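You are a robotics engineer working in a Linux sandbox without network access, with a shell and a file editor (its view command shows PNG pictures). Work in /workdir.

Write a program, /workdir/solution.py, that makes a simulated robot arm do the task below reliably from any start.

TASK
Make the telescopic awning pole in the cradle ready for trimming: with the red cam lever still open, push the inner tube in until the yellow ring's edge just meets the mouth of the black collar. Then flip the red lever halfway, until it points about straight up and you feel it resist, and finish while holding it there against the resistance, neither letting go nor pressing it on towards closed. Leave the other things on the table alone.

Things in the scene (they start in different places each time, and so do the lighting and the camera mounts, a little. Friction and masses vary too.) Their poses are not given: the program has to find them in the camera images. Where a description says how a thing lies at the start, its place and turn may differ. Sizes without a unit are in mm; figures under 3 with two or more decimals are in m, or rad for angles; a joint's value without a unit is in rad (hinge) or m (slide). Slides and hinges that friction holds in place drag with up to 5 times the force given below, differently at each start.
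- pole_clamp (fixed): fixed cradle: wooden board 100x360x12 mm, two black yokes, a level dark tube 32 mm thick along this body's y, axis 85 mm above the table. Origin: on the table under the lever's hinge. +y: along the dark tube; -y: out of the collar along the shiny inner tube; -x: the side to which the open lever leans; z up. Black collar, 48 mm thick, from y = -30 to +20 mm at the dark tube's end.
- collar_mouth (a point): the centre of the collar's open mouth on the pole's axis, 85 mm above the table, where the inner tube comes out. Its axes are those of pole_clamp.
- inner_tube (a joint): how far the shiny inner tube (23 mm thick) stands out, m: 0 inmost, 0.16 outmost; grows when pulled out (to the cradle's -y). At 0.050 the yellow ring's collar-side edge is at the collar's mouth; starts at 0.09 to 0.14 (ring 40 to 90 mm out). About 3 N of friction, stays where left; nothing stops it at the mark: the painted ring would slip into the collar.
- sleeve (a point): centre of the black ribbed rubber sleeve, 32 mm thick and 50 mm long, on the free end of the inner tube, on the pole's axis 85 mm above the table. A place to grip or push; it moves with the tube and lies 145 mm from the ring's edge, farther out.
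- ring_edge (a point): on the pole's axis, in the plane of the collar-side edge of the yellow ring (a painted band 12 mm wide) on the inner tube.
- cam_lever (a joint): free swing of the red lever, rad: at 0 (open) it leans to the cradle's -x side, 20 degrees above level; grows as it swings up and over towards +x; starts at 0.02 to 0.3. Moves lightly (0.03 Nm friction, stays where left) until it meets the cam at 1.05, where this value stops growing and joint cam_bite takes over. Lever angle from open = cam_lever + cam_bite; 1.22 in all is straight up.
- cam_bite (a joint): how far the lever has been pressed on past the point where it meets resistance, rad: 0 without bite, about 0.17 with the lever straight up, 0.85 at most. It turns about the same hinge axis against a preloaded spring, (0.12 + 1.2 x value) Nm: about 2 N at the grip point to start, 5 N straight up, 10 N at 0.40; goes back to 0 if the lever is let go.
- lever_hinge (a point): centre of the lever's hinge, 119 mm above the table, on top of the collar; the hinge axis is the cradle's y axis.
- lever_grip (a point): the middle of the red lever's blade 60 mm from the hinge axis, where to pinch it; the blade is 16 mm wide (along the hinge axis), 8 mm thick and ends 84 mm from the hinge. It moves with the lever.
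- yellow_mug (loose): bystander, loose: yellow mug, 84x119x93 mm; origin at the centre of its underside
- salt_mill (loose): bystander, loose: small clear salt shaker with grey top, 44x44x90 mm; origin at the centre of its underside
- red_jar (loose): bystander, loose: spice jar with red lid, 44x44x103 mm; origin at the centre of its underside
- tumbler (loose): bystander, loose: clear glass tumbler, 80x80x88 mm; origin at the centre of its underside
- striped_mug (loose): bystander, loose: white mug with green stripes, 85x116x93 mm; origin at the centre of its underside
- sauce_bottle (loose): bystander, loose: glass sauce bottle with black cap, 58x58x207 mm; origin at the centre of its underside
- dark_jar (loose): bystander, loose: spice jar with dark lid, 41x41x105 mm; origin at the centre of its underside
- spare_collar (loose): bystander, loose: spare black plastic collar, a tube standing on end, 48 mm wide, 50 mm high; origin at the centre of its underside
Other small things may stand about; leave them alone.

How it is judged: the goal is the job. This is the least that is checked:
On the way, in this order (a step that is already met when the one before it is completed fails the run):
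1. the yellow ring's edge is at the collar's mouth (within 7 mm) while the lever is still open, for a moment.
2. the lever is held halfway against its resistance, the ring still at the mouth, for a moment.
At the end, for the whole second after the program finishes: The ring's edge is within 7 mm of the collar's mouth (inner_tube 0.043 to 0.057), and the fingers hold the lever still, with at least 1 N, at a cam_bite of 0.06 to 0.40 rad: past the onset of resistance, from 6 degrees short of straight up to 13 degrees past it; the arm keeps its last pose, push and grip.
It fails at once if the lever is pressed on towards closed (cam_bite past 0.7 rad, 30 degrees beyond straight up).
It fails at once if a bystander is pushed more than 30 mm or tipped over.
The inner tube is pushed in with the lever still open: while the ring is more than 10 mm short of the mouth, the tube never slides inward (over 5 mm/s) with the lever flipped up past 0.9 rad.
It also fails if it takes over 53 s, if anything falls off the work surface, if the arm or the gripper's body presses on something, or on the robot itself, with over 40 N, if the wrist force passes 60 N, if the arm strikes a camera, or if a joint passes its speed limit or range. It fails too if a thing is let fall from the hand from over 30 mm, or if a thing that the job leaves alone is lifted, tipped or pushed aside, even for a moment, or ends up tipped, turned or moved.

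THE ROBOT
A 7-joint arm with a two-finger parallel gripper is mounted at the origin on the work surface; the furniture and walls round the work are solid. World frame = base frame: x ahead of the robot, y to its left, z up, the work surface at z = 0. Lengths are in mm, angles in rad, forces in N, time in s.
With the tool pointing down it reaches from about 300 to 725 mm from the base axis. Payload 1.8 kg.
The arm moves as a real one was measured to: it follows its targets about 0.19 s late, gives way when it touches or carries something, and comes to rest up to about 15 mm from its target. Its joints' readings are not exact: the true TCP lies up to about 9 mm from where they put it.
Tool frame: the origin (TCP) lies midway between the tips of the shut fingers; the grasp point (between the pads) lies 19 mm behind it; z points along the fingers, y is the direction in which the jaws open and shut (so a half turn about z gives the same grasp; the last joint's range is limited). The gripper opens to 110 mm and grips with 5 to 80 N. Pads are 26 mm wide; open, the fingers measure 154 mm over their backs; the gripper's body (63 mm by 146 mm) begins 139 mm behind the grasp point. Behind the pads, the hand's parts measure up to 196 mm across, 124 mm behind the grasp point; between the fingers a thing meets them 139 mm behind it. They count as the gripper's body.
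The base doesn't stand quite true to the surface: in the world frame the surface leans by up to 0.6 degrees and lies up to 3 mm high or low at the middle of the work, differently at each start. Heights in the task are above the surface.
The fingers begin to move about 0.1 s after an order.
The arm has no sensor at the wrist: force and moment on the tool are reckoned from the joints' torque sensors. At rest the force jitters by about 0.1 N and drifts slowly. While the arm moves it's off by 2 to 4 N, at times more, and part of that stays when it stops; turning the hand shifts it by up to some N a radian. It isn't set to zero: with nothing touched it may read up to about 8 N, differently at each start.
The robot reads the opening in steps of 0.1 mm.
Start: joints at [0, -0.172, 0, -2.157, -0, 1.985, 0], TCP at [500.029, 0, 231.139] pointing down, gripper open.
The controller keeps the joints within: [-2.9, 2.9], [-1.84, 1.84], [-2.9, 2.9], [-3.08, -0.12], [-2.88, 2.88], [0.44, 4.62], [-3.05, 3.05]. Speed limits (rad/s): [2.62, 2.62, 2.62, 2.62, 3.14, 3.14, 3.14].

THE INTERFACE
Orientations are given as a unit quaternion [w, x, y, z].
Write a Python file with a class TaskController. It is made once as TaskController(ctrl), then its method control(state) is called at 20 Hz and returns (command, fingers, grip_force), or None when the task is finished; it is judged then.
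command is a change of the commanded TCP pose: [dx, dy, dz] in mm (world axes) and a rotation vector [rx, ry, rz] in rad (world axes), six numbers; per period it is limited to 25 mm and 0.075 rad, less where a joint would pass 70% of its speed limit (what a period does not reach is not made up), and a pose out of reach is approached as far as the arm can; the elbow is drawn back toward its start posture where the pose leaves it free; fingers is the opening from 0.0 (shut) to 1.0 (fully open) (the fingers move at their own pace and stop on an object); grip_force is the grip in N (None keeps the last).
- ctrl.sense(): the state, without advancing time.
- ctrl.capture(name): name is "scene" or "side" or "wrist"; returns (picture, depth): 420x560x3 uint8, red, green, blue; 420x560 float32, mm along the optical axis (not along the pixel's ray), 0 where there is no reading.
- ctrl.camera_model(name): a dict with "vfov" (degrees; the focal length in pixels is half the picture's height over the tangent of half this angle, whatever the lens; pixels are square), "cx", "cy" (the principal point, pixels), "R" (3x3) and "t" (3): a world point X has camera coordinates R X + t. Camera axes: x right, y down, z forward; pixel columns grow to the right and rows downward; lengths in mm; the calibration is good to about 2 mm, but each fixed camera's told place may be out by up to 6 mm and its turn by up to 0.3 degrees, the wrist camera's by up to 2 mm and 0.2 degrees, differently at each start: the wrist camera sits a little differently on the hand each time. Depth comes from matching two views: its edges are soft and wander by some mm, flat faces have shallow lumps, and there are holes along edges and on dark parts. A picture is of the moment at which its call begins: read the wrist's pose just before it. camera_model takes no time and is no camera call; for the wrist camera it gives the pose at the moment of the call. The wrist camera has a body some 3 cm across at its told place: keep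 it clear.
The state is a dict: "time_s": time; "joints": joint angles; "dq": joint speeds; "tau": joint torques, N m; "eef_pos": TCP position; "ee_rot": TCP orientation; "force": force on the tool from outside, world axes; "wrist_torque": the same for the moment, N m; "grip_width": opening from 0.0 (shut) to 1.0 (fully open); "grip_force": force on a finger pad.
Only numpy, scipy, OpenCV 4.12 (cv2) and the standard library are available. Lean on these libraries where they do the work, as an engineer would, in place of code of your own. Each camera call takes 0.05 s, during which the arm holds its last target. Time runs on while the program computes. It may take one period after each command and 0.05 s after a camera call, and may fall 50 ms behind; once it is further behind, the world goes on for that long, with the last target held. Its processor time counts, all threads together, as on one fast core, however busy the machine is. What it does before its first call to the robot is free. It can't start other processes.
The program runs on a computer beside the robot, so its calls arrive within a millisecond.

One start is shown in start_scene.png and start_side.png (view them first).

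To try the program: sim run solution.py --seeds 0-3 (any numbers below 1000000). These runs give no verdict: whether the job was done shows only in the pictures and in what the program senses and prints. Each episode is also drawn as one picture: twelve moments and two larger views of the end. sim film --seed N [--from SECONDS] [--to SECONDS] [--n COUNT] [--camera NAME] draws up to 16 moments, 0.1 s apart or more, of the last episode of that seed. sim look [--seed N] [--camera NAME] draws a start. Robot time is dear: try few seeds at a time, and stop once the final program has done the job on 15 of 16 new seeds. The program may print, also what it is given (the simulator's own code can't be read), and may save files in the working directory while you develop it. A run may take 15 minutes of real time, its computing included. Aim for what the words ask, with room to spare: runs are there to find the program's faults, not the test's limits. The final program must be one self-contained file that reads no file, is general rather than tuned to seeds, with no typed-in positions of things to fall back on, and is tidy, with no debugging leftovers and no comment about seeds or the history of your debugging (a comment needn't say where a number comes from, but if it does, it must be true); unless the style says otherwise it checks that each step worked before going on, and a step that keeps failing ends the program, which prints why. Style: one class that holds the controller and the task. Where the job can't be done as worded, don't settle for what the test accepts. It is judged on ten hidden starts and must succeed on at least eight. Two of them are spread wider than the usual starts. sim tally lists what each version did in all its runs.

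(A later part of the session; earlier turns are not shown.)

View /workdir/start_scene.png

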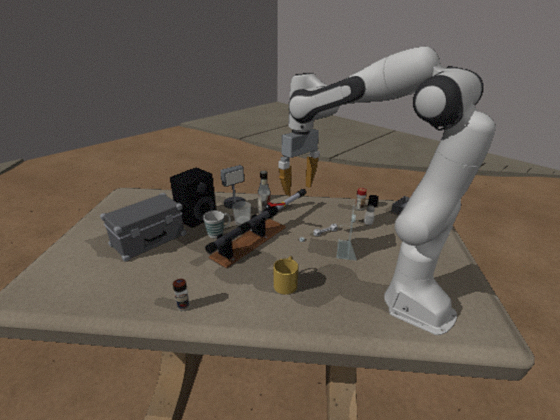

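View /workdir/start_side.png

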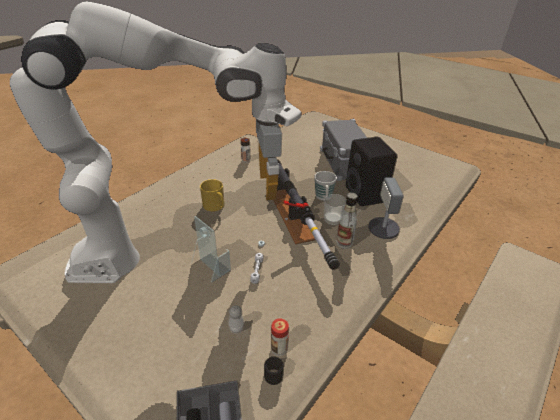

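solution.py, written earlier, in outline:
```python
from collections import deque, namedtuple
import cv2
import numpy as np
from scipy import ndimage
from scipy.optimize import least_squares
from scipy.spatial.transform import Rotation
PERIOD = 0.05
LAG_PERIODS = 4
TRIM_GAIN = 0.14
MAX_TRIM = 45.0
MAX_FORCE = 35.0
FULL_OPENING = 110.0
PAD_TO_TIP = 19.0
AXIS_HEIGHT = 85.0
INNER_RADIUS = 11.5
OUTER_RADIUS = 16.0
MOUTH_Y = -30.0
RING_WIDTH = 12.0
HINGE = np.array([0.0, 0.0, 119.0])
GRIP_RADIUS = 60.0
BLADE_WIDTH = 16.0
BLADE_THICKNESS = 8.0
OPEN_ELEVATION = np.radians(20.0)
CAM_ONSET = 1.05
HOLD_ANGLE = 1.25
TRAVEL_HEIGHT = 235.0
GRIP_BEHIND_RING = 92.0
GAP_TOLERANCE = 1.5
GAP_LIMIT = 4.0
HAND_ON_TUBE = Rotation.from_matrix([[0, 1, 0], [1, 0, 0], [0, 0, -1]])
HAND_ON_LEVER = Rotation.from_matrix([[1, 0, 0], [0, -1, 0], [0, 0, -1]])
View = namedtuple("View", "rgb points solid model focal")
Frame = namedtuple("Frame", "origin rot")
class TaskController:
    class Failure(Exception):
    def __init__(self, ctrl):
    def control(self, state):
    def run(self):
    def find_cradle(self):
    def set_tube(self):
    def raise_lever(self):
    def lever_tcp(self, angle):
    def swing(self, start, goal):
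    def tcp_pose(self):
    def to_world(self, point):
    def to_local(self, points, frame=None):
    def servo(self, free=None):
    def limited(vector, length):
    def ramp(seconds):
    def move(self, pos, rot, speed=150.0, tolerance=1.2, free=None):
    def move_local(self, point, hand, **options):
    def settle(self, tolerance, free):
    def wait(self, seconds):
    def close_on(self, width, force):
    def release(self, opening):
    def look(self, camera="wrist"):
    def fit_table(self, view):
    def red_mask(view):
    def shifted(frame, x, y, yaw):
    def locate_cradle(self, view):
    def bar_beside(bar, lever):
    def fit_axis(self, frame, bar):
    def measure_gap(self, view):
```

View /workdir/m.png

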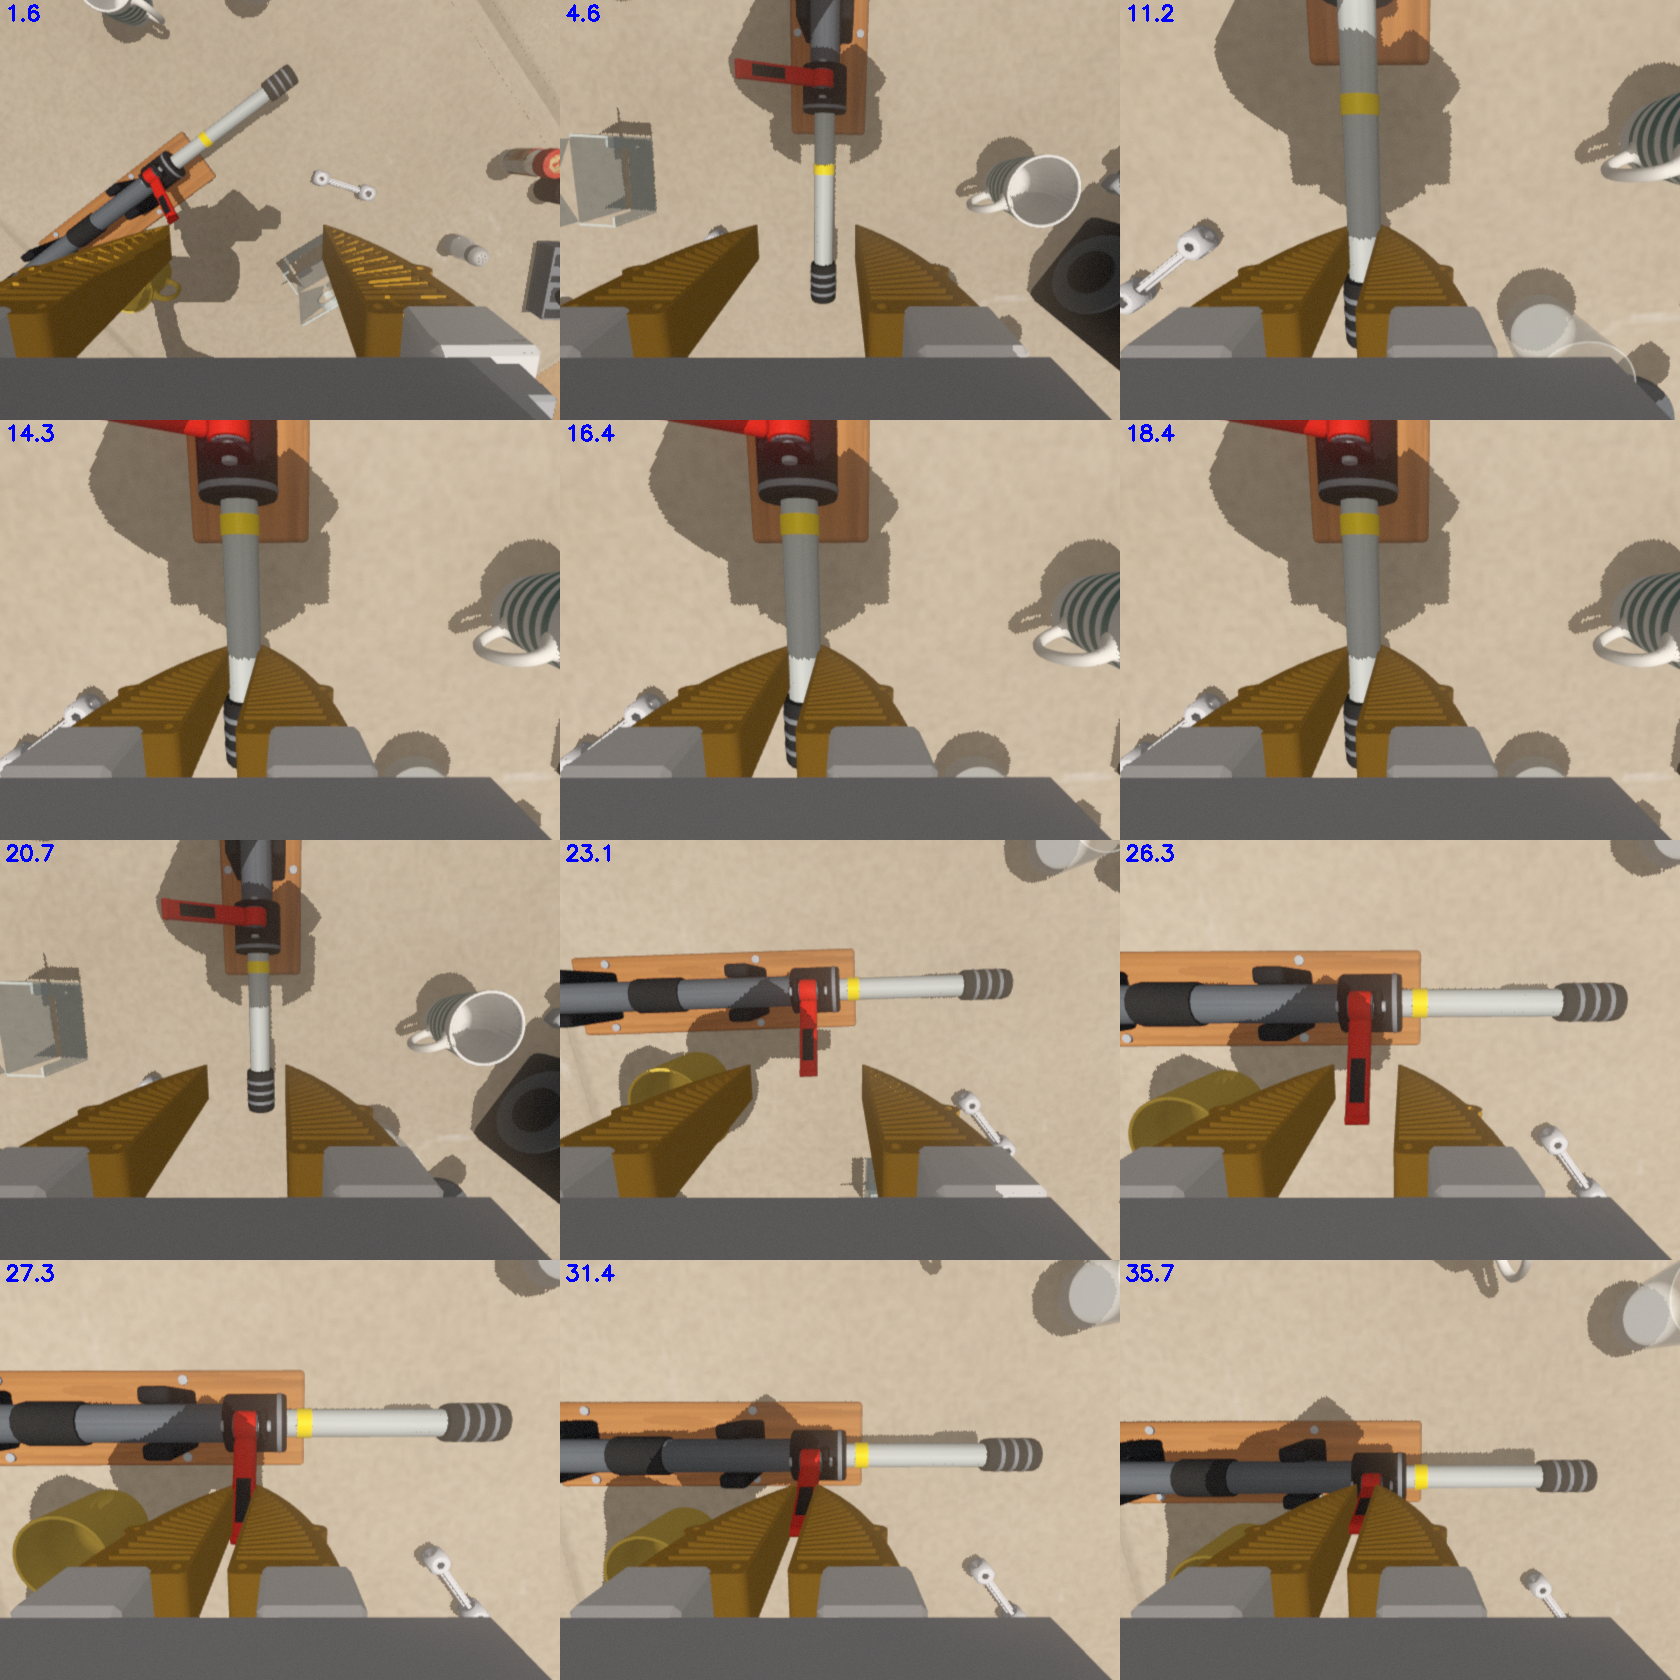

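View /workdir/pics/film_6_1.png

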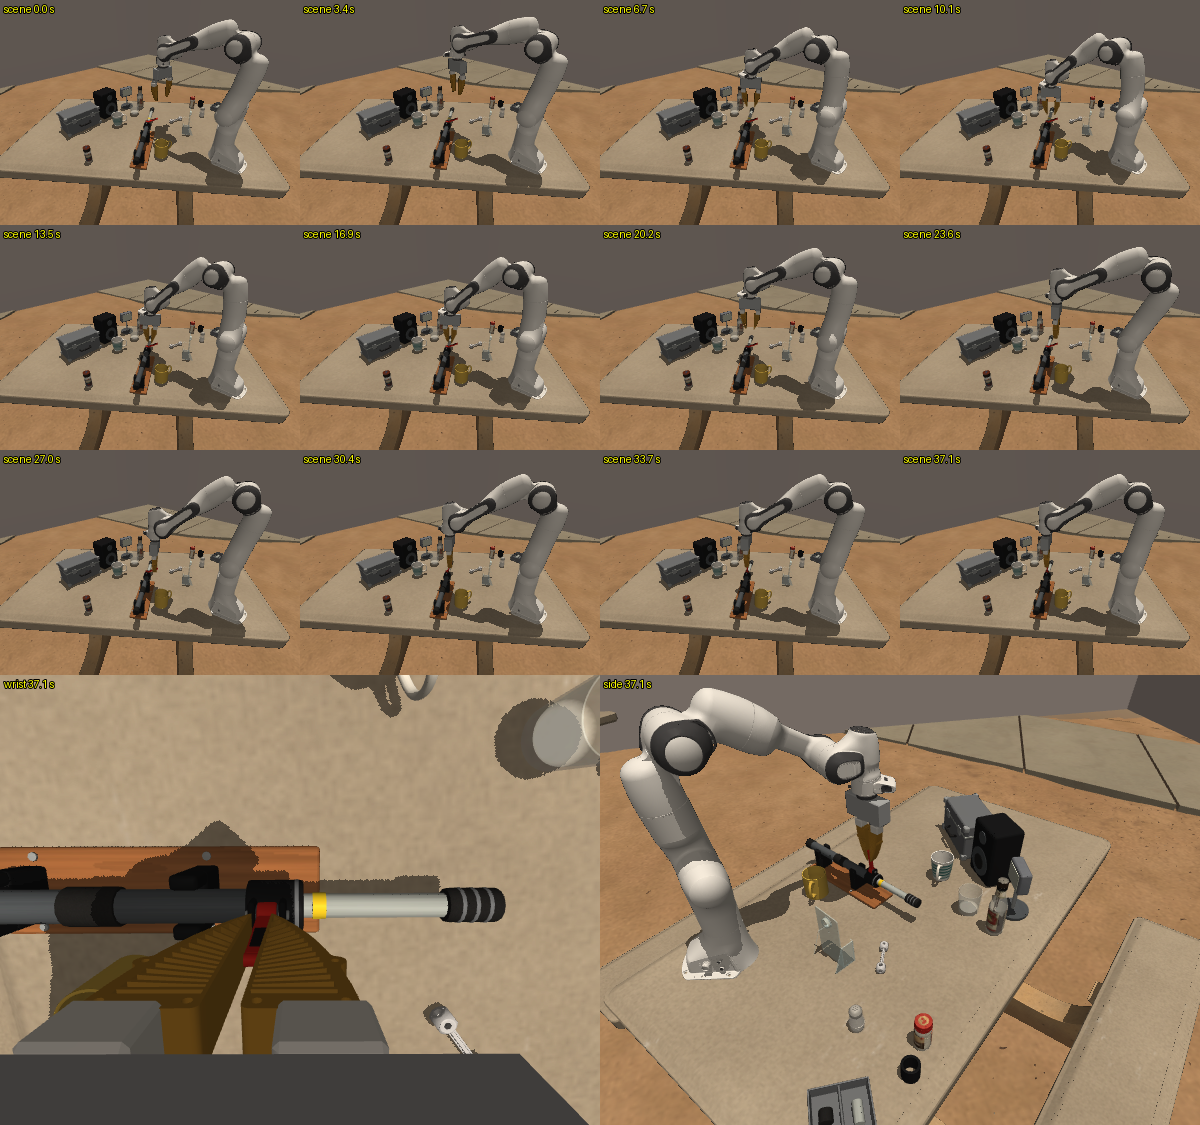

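```bash
cd /workdir; cat > an2.py <<'E'
import pickle,sys,numpy as np,cv2
from solution import *
np.set_printoptions(suppress=True,precision=2,linewidth=200)
ims=[]
for f in sys.argv[1:]:
  log,views=pickle.load(open(f,'rb'))
  T=TaskController.__new__(TaskController)
  row=[]
  for t,cam,v,fr,st in views[-4:]:
    v=View(**v); fr=Frame(*fr); T.cradle=fr
    tab=T.fit_table(v)
    o=T.to_local(fr.origin,tab); yaw=(tab.rot.inv()*fr.rot).as_rotvec()[2]
    g=T.shifted(tab,o[0],o[1],yaw)
    P=T.to_local(v.points,g); bar=v.points[v.solid&(P[...,2]>78)&(P[...,2]<108)]
    g=T.fit_axis(g,bar); P=T.to_local(v.points,g)
    red=T.red_mask(v)&v.solid&(P[...,2]>113)&(abs(P[...,1])<20)
    g=T.shifted(g,0,np.median(P[red][:,1]),0)
    print(t,'shift',T.to_local(g.origin),end=' '); T.cradle=g
    tcp=T.to_local(st['eef_pos']); gp=tcp+[0,0,19]-HINGE
    print('tcp',tcp,'kin',np.arctan2(gp[2],-gp[0])-OPEN_ELEVATION,end=' ')
    try: print(T.measure_lever(v))
    except Exception as e: print(e)
    P=T.to_local(v.points,g); I=np.full((400,400,3),200,'uint8')
    m=(abs(P[...,1])<6)&(P[...,2]>60)&(P[...,2]<230)
    for p,c in zip(P[m],v.rgb[m]): cv2.circle(I,(int(260+p[0]*2.5),int(400-(p[2]-60)*2.5)),1,[int(x) for x in c[::-1]],-1)
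    cv2.circle(I,(260,int(400-59*2.5)),3,(255,0,0)); cv2.circle(I,(260,int(400-59*2.5)),210,(255,0,0))
    row.append(I)
  row.append(cv2.resize(v.rgb[190:290,200:300,::-1],None,fx=4,fy=4))
  ims.append(np.hstack(row))
  for st,ref,tp,tr,op,fr in log[::5]:
    if st['time_s']<views[-4][0]-1: continue
    R=fr[1].as_matrix(); p=(st['eef_pos']-fr[0])@R-HINGE; F=st['force']@R; M=st['wrist_torque']@R
    print(f"{st['time_s']:.2f} ang {np.arctan2(p[2]+19,-p[0])-OPEN_ELEVATION:.2f}",F,M,'Mh %.2f'%(M[1]+np.cross(p/1000,F)[1]))
cv2.imwrite('m.png',np.vstack(ims))
E
python3 an2.py data/r63402441.pkl data/r63477124.pkl
```

View /workdir/m.png

```text
25.225 shift [-1.18  2.89 -0.16] tcp [-47.26  -2.31 133.93] kin 0.2736953295399068 0.2824653240570712
26.275 shift [-0.97  4.33 -0.01] tcp [-46.75   0.8  135.32] kin 0.2979798832649921 0.28964756263412544
29.875 shift [-0.37  4.08 -0.2 ] tcp [-18.62   0.05 158.11] kin 0.9117038974922131 0.8573662396098021
34.125 shift [-0.18  4.35 -0.52] tcp [  2.35  -0.68 162.01] kin 1.259651577329521 1.1741928806138793
24.43 ang 0.26 [ 2.57  2.2  -4.71] [ 0.16 -0.37 -0.11] Mh -0.56
24.68 ang 0.26 [ 2.49  2.38 -4.69] [ 0.21 -0.33 -0.08] Mh -0.52
24.93 ang 0.26 [ 2.08  2.41 -4.72] [ 0.21 -0.3  -0.08] Mh -0.49
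25.18 ang 0.26 [ 2.17  2.33 -5.05] [ 0.21 -0.29 -0.09] Mh -0.51
25.48 ang 0.28 [ 1.    8.98 -4.77] [ 3.03  0.14 -0.08] Mh -0.07
25.73 ang 0.29 [ 0.92  4.2  -3.92] [ 0.84  0.15 -0.1 ] Mh -0.02
25.98 ang 0.29 [ 0.8   4.29 -3.9 ] [ 0.91  0.16 -0.09] Mh -0.01
26.23 ang 0.29 [ 0.98  4.34 -3.95] [ 0.87  0.16 -0.1 ] Mh -0.01
26.52 ang 0.29 [ 0.85  4.24 -4.1 ] [ 0.85  0.16 -0.09] Mh -0.02
26.77 ang 0.29 [ 0.85  4.27 -4.34] [ 0.88  0.17 -0.09] Mh -0.02
27.02 ang 0.32 [-1.16  4.57 -4.71] [ 0.87  0.89 -0.07] Mh 0.65
27.27 ang 0.41 [  1.44   6.02 -10.94] [ 1.11  0.26 -0.07] Mh -0.18
27.52 ang 0.57 [  0.18   5.85 -10.61] [1.15 0.51 0.  ] Mh 0.13
27.77 ang 0.71 [ -1.28   4.22 -11.38] [0.79 0.89 0.02] Mh 0.51
28.02 ang 0.83 [ -1.75   4.52 -10.03] [0.83 1.04 0.02] Mh 0.74
28.27 ang 0.90 [-2.33  4.44 -9.75] [0.8  1.23 0.02] Mh 0.95
28.52 ang 0.90 [-1.87  4.71 -9.03] [ 0.86  1.18 -0.02] Mh 0.93
28.77 ang 0.90 [-1.9   4.95 -8.8 ] [ 0.89  1.17 -0.01] Mh 0.93
29.02 ang 0.90 [-1.96  4.94 -8.35] [ 0.9   1.2  -0.01] Mh 0.96
29.27 ang 0.90 [-1.87  4.78 -8.06] [ 0.9   1.21 -0.02] Mh 0.98
29.52 ang 0.90 [-1.96  4.87 -7.76] [ 0.9   1.23 -0.01] Mh 1.00
29.77 ang 0.90 [-2.12  4.91 -7.67] [ 0.93  1.25 -0.02] Mh 1.02
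30.07 ang 0.90 [-2.05  4.89 -7.56] [ 0.92  1.25 -0.03] Mh 1.03
30.32 ang 0.91 [-2.63  4.68 -7.18] [ 0.89  1.4  -0.02] Mh 1.17
30.57 ang 0.99 [-2.15  3.99 -6.77] [ 0.72  1.36 -0.06] Mh 1.18
30.82 ang 1.11 [-2.44  4.36 -4.19] [ 0.79  1.38 -0.02] Mh 1.25
31.07 ang 1.14 [-5.22  3.6  -3.99] [ 0.69  2.22 -0.02] Mh 1.98
31.32 ang 1.19 [-4.72  4.1  -3.82] [ 0.71  2.29 -0.07] Mh 2.08
31.57 ang 1.22 [-6.15  3.77 -2.86] [ 0.7   2.56 -0.04] Mh 2.30
31.82 ang 1.24 [-6.2   3.99 -1.75] [ 0.65  2.67 -0.03] Mh 2.41
32.08 ang 1.25 [-5.93  3.86 -0.92] [ 0.64  2.67 -0.05] Mh 2.42
32.33 ang 1.25 [-6.14  3.86 -0.41] [ 0.66  2.69 -0.05] Mh 2.43
32.58 ang 1.25 [-6.05  3.8   0.03] [ 0.64  2.71 -0.05] Mh 2.45
32.83 ang 1.25 [-6.26  3.76  0.75] [ 0.68  2.68 -0.03] Mh 2.41
33.08 ang 1.25 [-6.57  3.69  1.09] [ 0.65  2.77 -0.01] Mh 2.49
33.33 ang 1.25 [-6.4   4.37  0.97] [ 0.92  2.76 -0.03] Mh 2.49
33.58 ang 1.25 [-6.4   4.51  0.86] [ 0.92  2.77 -0.02] Mh 2.50
33.83 ang 1.25 [-6.39  4.43  0.92] [ 0.92  2.77 -0.03] Mh 2.49
34.08 ang 1.25 [-6.52  4.38  0.84] [ 0.92  2.77 -0.02] Mh 2.49
26.275 shift [ 1.05  3.17 -0.06] tcp [-52.44  -2.99 128.46] kin 0.14822077868203243 0.1425506837370329
27.325 shift [1.19 4.41 0.07] tcp [-52.62  -0.72 128.76] kin 0.1511150387062929 0.13472721933867388
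31.425 shift [1.74 4.49 0.26] tcp [-20.46  -2.   159.15] kin 0.8887787866316714 0.8333029004704398
35.675 shift [1.97 5.45 0.08] tcp [  0.62  -2.92 162.19] kin 1.2316394829616377 1.1464498875690758
25.27 ang 0.12 [ 1.88 -1.48  0.6 ] [ 0.   -0.08 -0.07] Mh -0.04
25.52 ang 0.12 [ 1.84 -1.57  0.02] [ 0.   -0.05 -0.08] Mh -0.03
25.77 ang 0.12 [ 2.15 -1.62  0.09] [ 0.01 -0.05 -0.07] Mh -0.03
26.02 ang 0.13 [ 2.   -2.07 -0.62] [ 0.   -0.01 -0.12] Mh -0.03
26.27 ang 0.15 [ 1.75 -1.78 -1.35] [ 0.04  0.08 -0.1 ] Mh 0.03
26.57 ang 0.16 [-1.42  1.42  1.27] [ 1.01  1.02 -0.12] Mh 1.07
26.82 ang 0.16 [ 1.93 -0.24 -1.4 ] [ 0.55 -0.19 -0.12] Mh -0.25
27.07 ang 0.16 [ 2.09 -0.21 -1.76] [ 0.57 -0.2  -0.14] Mh -0.27
27.32 ang 0.16 [ 1.8  -0.38 -1.99] [ 0.55 -0.13 -0.14] Mh -0.22
27.62 ang 0.16 [ 1.58 -0.45 -1.97] [ 0.52 -0.1  -0.13] Mh -0.18
27.88 ang 0.16 [ 1.54 -0.49 -2.12] [ 0.45 -0.05 -0.11] Mh -0.14
28.12 ang 0.19 [ 0.66 -1.15 -2.64] [ 0.42  0.46 -0.12] Mh 0.33
28.38 ang 0.27 [ 0.12 -2.28 -6.09] [ 0.27  0.69 -0.21] Mh 0.40
28.62 ang 0.45 [ 0.85 -1.47 -8.79] [ 0.14  0.37 -0.1 ] Mh 0.02
28.88 ang 0.62 [ 0.1  -0.65 -8.91] [ 0.13  0.76 -0.02] Mh 0.45
29.12 ang 0.72 [ 0.63 -0.42 -8.06] [0.15 1.12 0.04] Mh 0.90
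29.38 ang 0.82 [-2.69 -0.61 -5.36] [ 0.16  1.35 -0.05] Mh 1.12
29.62 ang 0.89 [-3.14 -1.26 -3.92] [ 0.18  1.56 -0.08] Mh 1.35
29.88 ang 0.91 [-4.22 -1.19 -3.26] [ 0.25  1.8  -0.09] Mh 1.56
30.12 ang 0.91 [-4.33 -1.08 -2.07] [ 0.26  1.83 -0.1 ] Mh 1.61
30.38 ang 0.91 [-4.12 -0.92 -1.25] [ 0.27  1.84 -0.07] Mh 1.64
30.62 ang 0.91 [-4.07 -0.79 -0.48] [ 0.3   1.89 -0.05] Mh 1.71
30.88 ang 0.91 [-4.03 -0.72  0.5 ] [ 0.31  1.92 -0.05] Mh 1.77
31.12 ang 0.91 [-4.37 -0.68  1.32] [ 0.34  2.03 -0.04] Mh 1.88
31.38 ang 0.91 [-4.47 -0.75  1.17] [ 0.34  2.03 -0.05] Mh 1.87
31.68 ang 0.91 [-4.63 -0.51  1.65] [ 0.35  2.11 -0.04] Mh 1.96
31.93 ang 0.92 [-6.58 -0.06  2.6 ] [0.48 2.76 0.  ] Mh 2.55
32.17 ang 1.01 [-6.34 -0.46  3.01] [ 0.43  2.46 -0.06] Mh 2.23
32.42 ang 1.17 [-6.25  0.61  6.7 ] [0.45 2.62 0.03] Mh 2.37
32.67 ang 1.23 [-8.21  0.25  7.26] [ 0.52  2.93 -0.04] Mh 2.57
32.92 ang 1.24 [-8.77  0.32  8.69] [ 0.57  3.06 -0.03] Mh 2.67
33.17 ang 1.24 [-8.95  0.46  9.46] [ 0.57  3.01 -0.03] Mh 2.61
33.42 ang 1.25 [-9.18  0.53 10.33] [ 0.59  3.06 -0.03] Mh 2.65
33.67 ang 1.25 [-9.36  0.6  11.08] [ 0.61  3.1  -0.03] Mh 2.68
33.92 ang 1.25 [-8.78  0.63 11.26] [ 0.55  2.87 -0.02] Mh 2.47
34.17 ang 1.25 [-9.07  0.1  12.41] [ 0.63  3.09 -0.06] Mh 2.67
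34.42 ang 1.25 [-9.12  0.03 13.04] [ 0.62  3.07 -0.07] Mh 2.65
34.67 ang 1.25 [-9.22  0.09 13.17] [ 0.62  3.07 -0.07] Mh 2.64
34.92 ang 1.25 [-8.92 -0.04 12.7 ] [ 0.78  3.2  -0.08] Mh 2.79
35.17 ang 1.25 [-8.83 -0.   12.96] [ 0.8   3.17 -0.07] Mh 2.77
35.42 ang 1.25 [-9.01 -0.05 13.  ] [ 0.78  3.17 -0.07] Mh 2.75
35.67 ang 1.25 [-9.07  0.13 12.96] [ 0.78  3.17 -0.07] Mh 2.75
```

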